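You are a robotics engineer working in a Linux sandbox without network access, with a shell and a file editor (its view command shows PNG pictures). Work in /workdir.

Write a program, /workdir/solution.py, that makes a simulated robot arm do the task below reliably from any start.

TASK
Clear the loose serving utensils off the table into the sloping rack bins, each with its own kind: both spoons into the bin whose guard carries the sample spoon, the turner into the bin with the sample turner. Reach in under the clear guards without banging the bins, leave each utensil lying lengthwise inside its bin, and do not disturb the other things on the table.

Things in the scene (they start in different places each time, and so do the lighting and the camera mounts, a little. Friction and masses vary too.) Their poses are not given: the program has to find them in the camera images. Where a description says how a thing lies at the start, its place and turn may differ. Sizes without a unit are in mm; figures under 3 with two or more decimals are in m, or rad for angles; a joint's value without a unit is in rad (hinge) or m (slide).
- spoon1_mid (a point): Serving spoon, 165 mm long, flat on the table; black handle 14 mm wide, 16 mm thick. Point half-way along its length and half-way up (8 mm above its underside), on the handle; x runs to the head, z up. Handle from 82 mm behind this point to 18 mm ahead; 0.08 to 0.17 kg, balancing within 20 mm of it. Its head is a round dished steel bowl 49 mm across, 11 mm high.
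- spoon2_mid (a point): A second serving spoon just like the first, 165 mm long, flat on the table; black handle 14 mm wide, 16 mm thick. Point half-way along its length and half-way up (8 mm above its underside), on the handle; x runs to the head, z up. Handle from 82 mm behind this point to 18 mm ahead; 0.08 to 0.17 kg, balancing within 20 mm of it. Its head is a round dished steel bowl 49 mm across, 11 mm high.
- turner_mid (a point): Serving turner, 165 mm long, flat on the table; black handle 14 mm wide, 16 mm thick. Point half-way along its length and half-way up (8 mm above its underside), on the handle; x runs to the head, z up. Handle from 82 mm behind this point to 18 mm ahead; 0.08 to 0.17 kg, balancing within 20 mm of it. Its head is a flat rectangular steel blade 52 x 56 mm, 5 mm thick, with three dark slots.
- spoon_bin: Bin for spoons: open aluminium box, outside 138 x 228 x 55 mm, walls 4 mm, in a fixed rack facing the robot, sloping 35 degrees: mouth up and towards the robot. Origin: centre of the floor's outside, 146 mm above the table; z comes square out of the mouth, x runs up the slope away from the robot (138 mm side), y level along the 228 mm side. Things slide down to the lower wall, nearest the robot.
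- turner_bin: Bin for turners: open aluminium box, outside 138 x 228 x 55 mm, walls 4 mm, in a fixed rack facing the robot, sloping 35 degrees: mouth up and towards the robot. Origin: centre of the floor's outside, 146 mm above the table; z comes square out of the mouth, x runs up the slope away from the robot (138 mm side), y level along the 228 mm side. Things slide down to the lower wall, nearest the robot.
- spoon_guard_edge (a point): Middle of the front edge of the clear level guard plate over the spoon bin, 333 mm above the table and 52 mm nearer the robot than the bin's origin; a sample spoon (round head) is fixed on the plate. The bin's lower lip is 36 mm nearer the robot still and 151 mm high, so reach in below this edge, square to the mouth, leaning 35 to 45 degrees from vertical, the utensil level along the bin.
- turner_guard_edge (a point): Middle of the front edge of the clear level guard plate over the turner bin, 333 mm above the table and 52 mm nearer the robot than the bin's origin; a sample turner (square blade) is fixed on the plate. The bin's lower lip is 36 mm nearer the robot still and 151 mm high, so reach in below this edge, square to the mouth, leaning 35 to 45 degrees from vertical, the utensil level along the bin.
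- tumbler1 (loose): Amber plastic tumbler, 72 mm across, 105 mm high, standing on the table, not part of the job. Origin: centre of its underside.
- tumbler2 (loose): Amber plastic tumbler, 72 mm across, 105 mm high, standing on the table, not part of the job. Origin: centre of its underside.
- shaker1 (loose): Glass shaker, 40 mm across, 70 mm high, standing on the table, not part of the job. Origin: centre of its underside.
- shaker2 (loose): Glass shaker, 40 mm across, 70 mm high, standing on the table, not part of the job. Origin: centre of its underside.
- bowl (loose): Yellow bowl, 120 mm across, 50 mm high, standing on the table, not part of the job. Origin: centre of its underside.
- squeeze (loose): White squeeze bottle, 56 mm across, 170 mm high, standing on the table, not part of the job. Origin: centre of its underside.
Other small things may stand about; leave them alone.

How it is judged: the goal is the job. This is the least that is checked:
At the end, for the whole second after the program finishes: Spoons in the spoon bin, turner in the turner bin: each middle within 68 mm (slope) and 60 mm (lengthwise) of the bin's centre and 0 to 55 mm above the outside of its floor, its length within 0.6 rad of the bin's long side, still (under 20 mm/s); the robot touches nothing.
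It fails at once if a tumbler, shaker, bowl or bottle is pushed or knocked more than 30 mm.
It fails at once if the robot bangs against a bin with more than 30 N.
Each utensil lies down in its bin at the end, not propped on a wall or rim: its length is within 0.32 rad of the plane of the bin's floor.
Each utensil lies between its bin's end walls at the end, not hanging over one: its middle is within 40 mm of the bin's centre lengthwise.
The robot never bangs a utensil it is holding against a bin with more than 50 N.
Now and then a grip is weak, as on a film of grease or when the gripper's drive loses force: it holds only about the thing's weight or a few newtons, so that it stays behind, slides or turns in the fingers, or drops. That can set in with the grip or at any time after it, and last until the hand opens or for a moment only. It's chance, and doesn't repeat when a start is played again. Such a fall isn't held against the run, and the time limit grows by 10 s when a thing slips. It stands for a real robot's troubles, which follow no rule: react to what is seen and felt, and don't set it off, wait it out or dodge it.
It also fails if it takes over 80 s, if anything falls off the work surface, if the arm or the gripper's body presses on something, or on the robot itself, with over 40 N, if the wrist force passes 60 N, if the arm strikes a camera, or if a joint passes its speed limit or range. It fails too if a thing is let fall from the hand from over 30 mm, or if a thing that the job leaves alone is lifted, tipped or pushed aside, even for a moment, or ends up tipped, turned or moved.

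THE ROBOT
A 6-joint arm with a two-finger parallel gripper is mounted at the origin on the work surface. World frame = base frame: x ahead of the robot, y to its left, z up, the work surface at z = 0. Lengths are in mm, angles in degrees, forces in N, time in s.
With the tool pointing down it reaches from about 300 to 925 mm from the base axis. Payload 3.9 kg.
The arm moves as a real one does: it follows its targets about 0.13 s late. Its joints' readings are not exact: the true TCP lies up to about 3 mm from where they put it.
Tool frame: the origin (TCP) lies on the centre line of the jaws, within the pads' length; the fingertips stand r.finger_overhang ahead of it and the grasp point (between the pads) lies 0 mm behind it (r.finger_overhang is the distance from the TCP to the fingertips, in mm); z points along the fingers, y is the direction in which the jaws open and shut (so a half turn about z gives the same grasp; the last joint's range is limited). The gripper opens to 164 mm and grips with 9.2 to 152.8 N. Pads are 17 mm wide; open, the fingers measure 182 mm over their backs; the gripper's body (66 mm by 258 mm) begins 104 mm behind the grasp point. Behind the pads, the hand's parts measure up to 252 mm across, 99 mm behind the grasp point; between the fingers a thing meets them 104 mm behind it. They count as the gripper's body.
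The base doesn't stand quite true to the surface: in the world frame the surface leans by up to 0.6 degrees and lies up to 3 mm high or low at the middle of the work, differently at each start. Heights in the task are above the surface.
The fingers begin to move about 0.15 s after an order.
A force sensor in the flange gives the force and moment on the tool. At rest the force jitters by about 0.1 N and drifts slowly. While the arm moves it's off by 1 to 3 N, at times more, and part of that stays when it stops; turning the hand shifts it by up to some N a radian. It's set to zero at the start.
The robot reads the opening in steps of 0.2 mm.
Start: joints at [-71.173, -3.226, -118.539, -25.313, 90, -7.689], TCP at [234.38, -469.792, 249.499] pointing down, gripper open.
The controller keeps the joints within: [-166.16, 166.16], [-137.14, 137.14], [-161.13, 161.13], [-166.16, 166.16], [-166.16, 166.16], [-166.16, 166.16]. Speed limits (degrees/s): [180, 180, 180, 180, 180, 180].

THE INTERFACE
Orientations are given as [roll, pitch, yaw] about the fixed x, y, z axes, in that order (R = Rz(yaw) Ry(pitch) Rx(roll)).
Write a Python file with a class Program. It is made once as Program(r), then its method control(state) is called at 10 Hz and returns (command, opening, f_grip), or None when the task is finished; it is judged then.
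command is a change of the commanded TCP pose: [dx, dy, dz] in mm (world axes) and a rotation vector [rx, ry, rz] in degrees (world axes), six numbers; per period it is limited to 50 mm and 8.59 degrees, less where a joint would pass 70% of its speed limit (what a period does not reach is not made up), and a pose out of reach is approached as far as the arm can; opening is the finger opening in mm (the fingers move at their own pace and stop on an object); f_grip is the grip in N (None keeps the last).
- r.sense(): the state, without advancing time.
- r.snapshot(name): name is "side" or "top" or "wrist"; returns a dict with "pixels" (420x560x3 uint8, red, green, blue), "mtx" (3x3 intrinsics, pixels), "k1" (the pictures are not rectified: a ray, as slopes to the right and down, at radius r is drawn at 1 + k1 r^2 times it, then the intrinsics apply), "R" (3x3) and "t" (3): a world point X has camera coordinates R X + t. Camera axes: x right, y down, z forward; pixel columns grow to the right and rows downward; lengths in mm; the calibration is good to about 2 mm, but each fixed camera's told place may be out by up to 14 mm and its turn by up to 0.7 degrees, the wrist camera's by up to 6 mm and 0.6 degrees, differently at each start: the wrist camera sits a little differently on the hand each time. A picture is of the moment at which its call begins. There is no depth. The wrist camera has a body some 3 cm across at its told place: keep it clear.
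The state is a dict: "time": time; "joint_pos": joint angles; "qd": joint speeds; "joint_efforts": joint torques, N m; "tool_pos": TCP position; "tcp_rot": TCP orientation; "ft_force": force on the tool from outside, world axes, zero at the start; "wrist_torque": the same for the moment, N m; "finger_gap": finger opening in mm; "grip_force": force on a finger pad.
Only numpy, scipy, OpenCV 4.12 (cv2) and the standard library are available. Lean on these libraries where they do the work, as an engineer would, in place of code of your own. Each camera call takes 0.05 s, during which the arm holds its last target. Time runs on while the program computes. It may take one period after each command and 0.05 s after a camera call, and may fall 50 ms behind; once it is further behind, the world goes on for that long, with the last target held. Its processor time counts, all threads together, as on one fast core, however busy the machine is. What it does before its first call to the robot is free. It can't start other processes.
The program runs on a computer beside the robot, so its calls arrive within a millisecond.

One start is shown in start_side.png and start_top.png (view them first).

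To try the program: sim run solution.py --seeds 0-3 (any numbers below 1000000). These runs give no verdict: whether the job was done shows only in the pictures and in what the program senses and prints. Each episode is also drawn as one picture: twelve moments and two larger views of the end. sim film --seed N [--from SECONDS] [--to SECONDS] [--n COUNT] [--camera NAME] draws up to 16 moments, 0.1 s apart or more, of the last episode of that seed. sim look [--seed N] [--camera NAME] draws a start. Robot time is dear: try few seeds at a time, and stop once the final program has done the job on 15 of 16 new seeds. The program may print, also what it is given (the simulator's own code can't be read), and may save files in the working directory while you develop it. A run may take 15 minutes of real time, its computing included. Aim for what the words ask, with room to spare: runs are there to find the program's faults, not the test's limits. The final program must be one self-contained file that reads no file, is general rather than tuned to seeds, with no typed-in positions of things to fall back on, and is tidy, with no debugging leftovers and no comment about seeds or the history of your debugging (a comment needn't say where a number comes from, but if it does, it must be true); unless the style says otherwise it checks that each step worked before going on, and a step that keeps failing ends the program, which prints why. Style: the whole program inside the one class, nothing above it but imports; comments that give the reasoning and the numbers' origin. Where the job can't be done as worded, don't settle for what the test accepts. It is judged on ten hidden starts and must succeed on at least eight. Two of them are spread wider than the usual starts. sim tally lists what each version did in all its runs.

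```bash
cd /workdir; ls -la; sim --help; nproc; python3 -V
```

View /workdir/start_side.png

View /workdir/start_top.png

```text
total 608
drwxr-xr-x  3 agent agent   4096 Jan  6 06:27 .
drwxr-xr-x 23 root  root    4096 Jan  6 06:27 ..
drwxr-xr-x  2 agent agent   4096 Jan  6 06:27 pics
-rw-r--r--  1 agent agent 304739 Jan  1  1970 start_side.png
-rw-r--r--  1 agent agent 300091 Jan  1  1970 start_top.png
usage: sim [-h] {run,look,film,tally} ...

positional arguments:
  {run,look,film,tally}

options:
  -h, --help            show this help message and exit
4
Python 3.13.15
```

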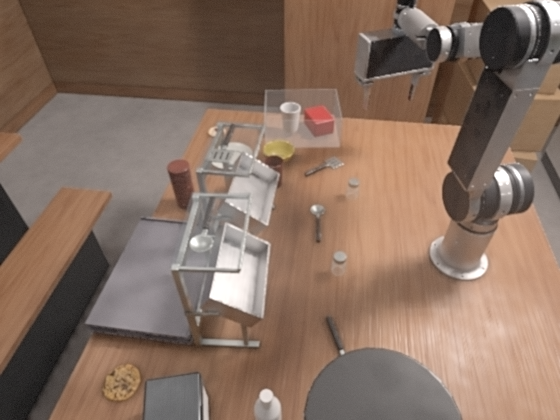

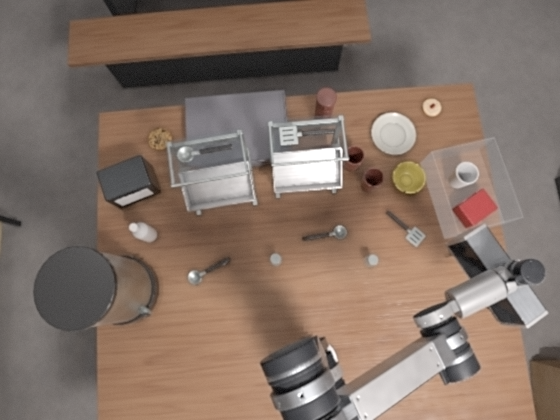

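```bash
cd /workdir; for c in run look film tally; do sim $c --help; done; ls pics; python3 -c "import cv2,scipy,numpy;print(cv2.__version__,scipy.__version__,numpy.__version__)"; pip list 2>/dev/null; time sim look --seed 1 --camera top
```

```text
usage: sim run [-h] [--seeds SEEDS] [--film] program

positional arguments:
  program

options:
  -h, --help     show this help message and exit
  --seeds SEEDS
  --film
usage: sim look [-h] [--seed SEED] [--camera CAMERA]

options:
  -h, --help       show this help message and exit
  --seed SEED
  --camera CAMERA
usage: sim film [-h] [--seed SEED] [--from START] [--to STOP] [--n N]
                [--camera CAMERA]

options:
  -h, --help       show this help message and exit
  --seed SEED
  --from START
  --to STOP
  --n N
  --camera CAMERA
usage: sim tally [-h] [program]

positional arguments:
  program

options:
  -h, --help  show this help message and exit
4.12.0 1.16.1 2.3.5
picture: /workdir/pics/look_1.png

real	0m1.892s
user	0m0.024s
sys	0m0.007s
```

```bash
cd /workdir; mkdir -p looks; for s in 0 1 2 3 4 5 6 7; do for c in top side wrist; do sim look --seed $s --camera $c >/dev/null; cp pics/look_$s.png looks/${c}_$s.png; done; done; python3 -c "
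import cv2,numpy as np
for c in ['top','side']:
    im=[cv2.imread(f'looks/{c}_{s}.png') for s in range(8)]
    print(im[0].shape)
    cv2.imwrite(f'{c}s.png',np.vstack([np.hstack(im[i:i+3]) for i in (0,3)]))
"
```

View /workdir/tops.png

View /workdir/sides.png

```text
cp: cannot stat 'pics/look_0.png': No such file or directory
cp: cannot stat 'pics/look_0.png': No such file or directory
cp: cannot stat 'pics/look_0.png': No such file or directory
[ WARN:0@0.007] global loadsave.cpp:275 findDecoder imread_('looks/top_0.png'): can't open/read file: check file path/integrity
Traceback (most recent call last):
  File "<string>", line 5, in <module>
    print(im[0].shape)
          ^^^^^^^^^^^
AttributeError: 'NoneType' object has no attribute 'shape'
```

```text
The path /workdir/tops.png does not exist. Please provide a valid path.
```

```text
The path /workdir/sides.png does not exist. Please provide a valid path.
```

```bash
cd /workdir; ls pics looks; sim look --seed 0 --camera top; python3 -c "
import cv2,numpy as np
for c in ['top','side']:
    im=[cv2.imread(f'looks/{c}_{s}.png') for s in range(1,8)]
    print(im[0].shape)
    cv2.imwrite(f'{c}s.png',np.vstack([np.hstack(im[i:i+3]) for i in (0,3)]))
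"
```

View /workdir/tops.png

View /workdir/sides.png

```text
looks:
side_1.png
side_2.png
side_3.png
side_4.png
side_5.png
side_6.png
side_7.png
top_1.png
top_2.png
top_3.png
top_4.png
top_5.png
top_6.png
top_7.png
wrist_1.png
wrist_2.png
wrist_3.png
wrist_4.png
wrist_5.png
wrist_6.png
wrist_7.png

pics:
look_1.png
look_10.png
look_11.png
look_12.png
look_13.png
look_14.png
look_15.png
look_16.png
look_17.png
look_18.png
look_19.png
look_2.png
look_20.png
look_21.png
look_22.png
look_23.png
look_24.png
look_25.png
look_3.png
look_4.png
look_5.png
look_6.png
look_7.png
look_8.png
look_9.png
picture: /workdir/pics/look_26.png
(420, 560, 3)
(420, 560, 3)
```

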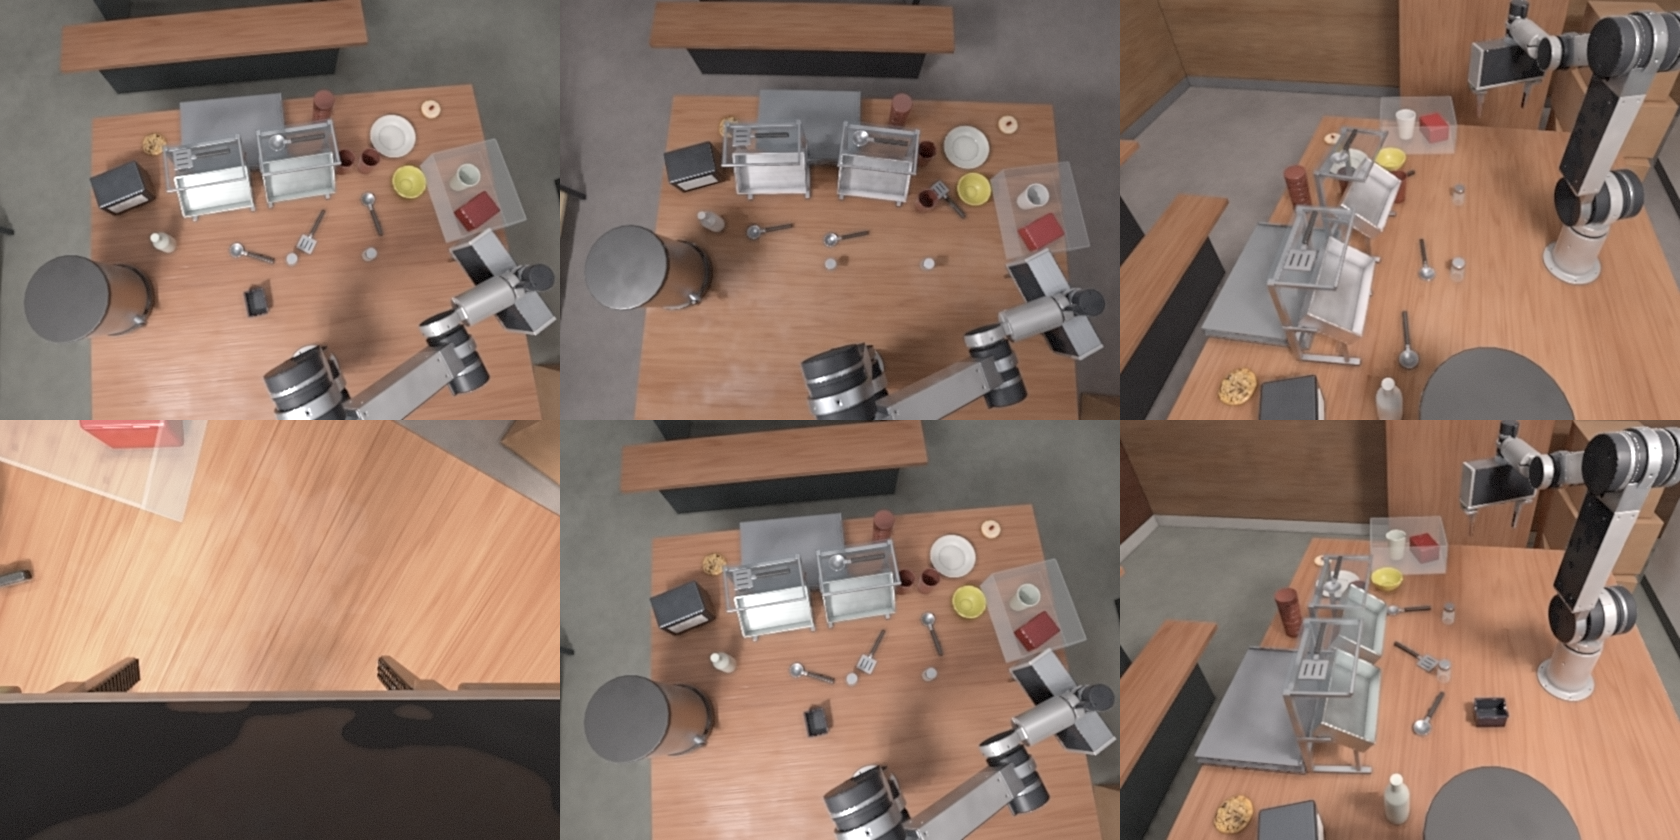

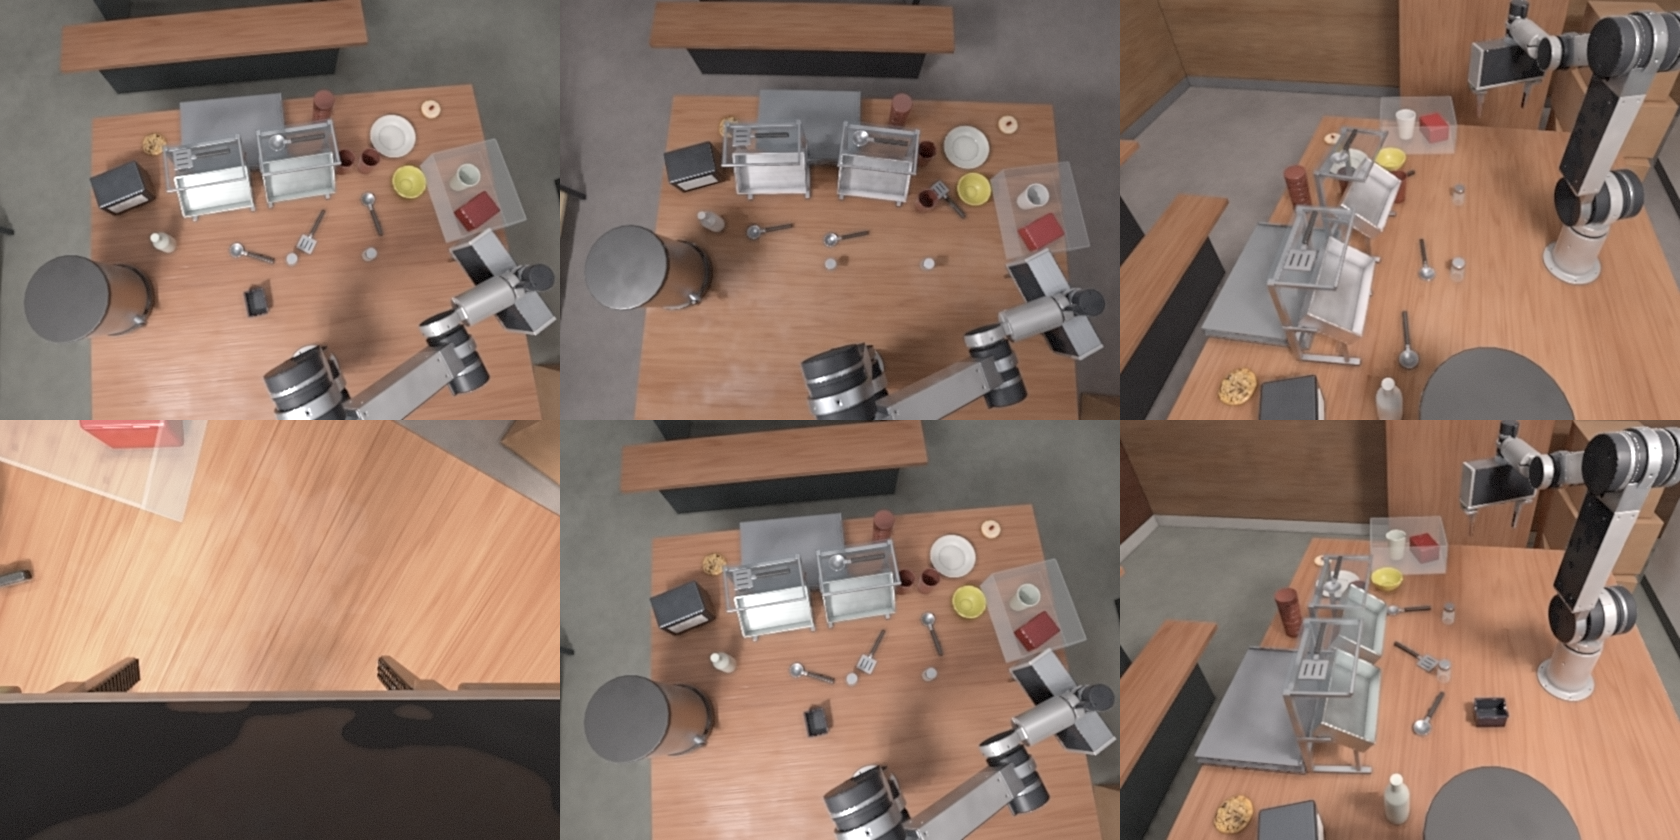

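```bash
cd /workdir; rm looks/*; for s in $(seq 0 23); do p=$(sim look --seed $s --camera top | awk '{print $2}'); mv $p looks/top_$s.png; done; python3 -c "
import cv2,numpy as np
im=[cv2.resize(cv2.imread(f'looks/top_{s}.png')[70:350,60:500],None,fx=1.1,fy=1.1) for s in range(24)]
for k in (0,1): cv2.imwrite(f'tops{k}.png',np.vstack([np.hstack(im[12*k+i:12*k+i+3]) for i in (0,3,6,9)]))
"
```

View /workdir/tops0.png

View /workdir/tops1.png

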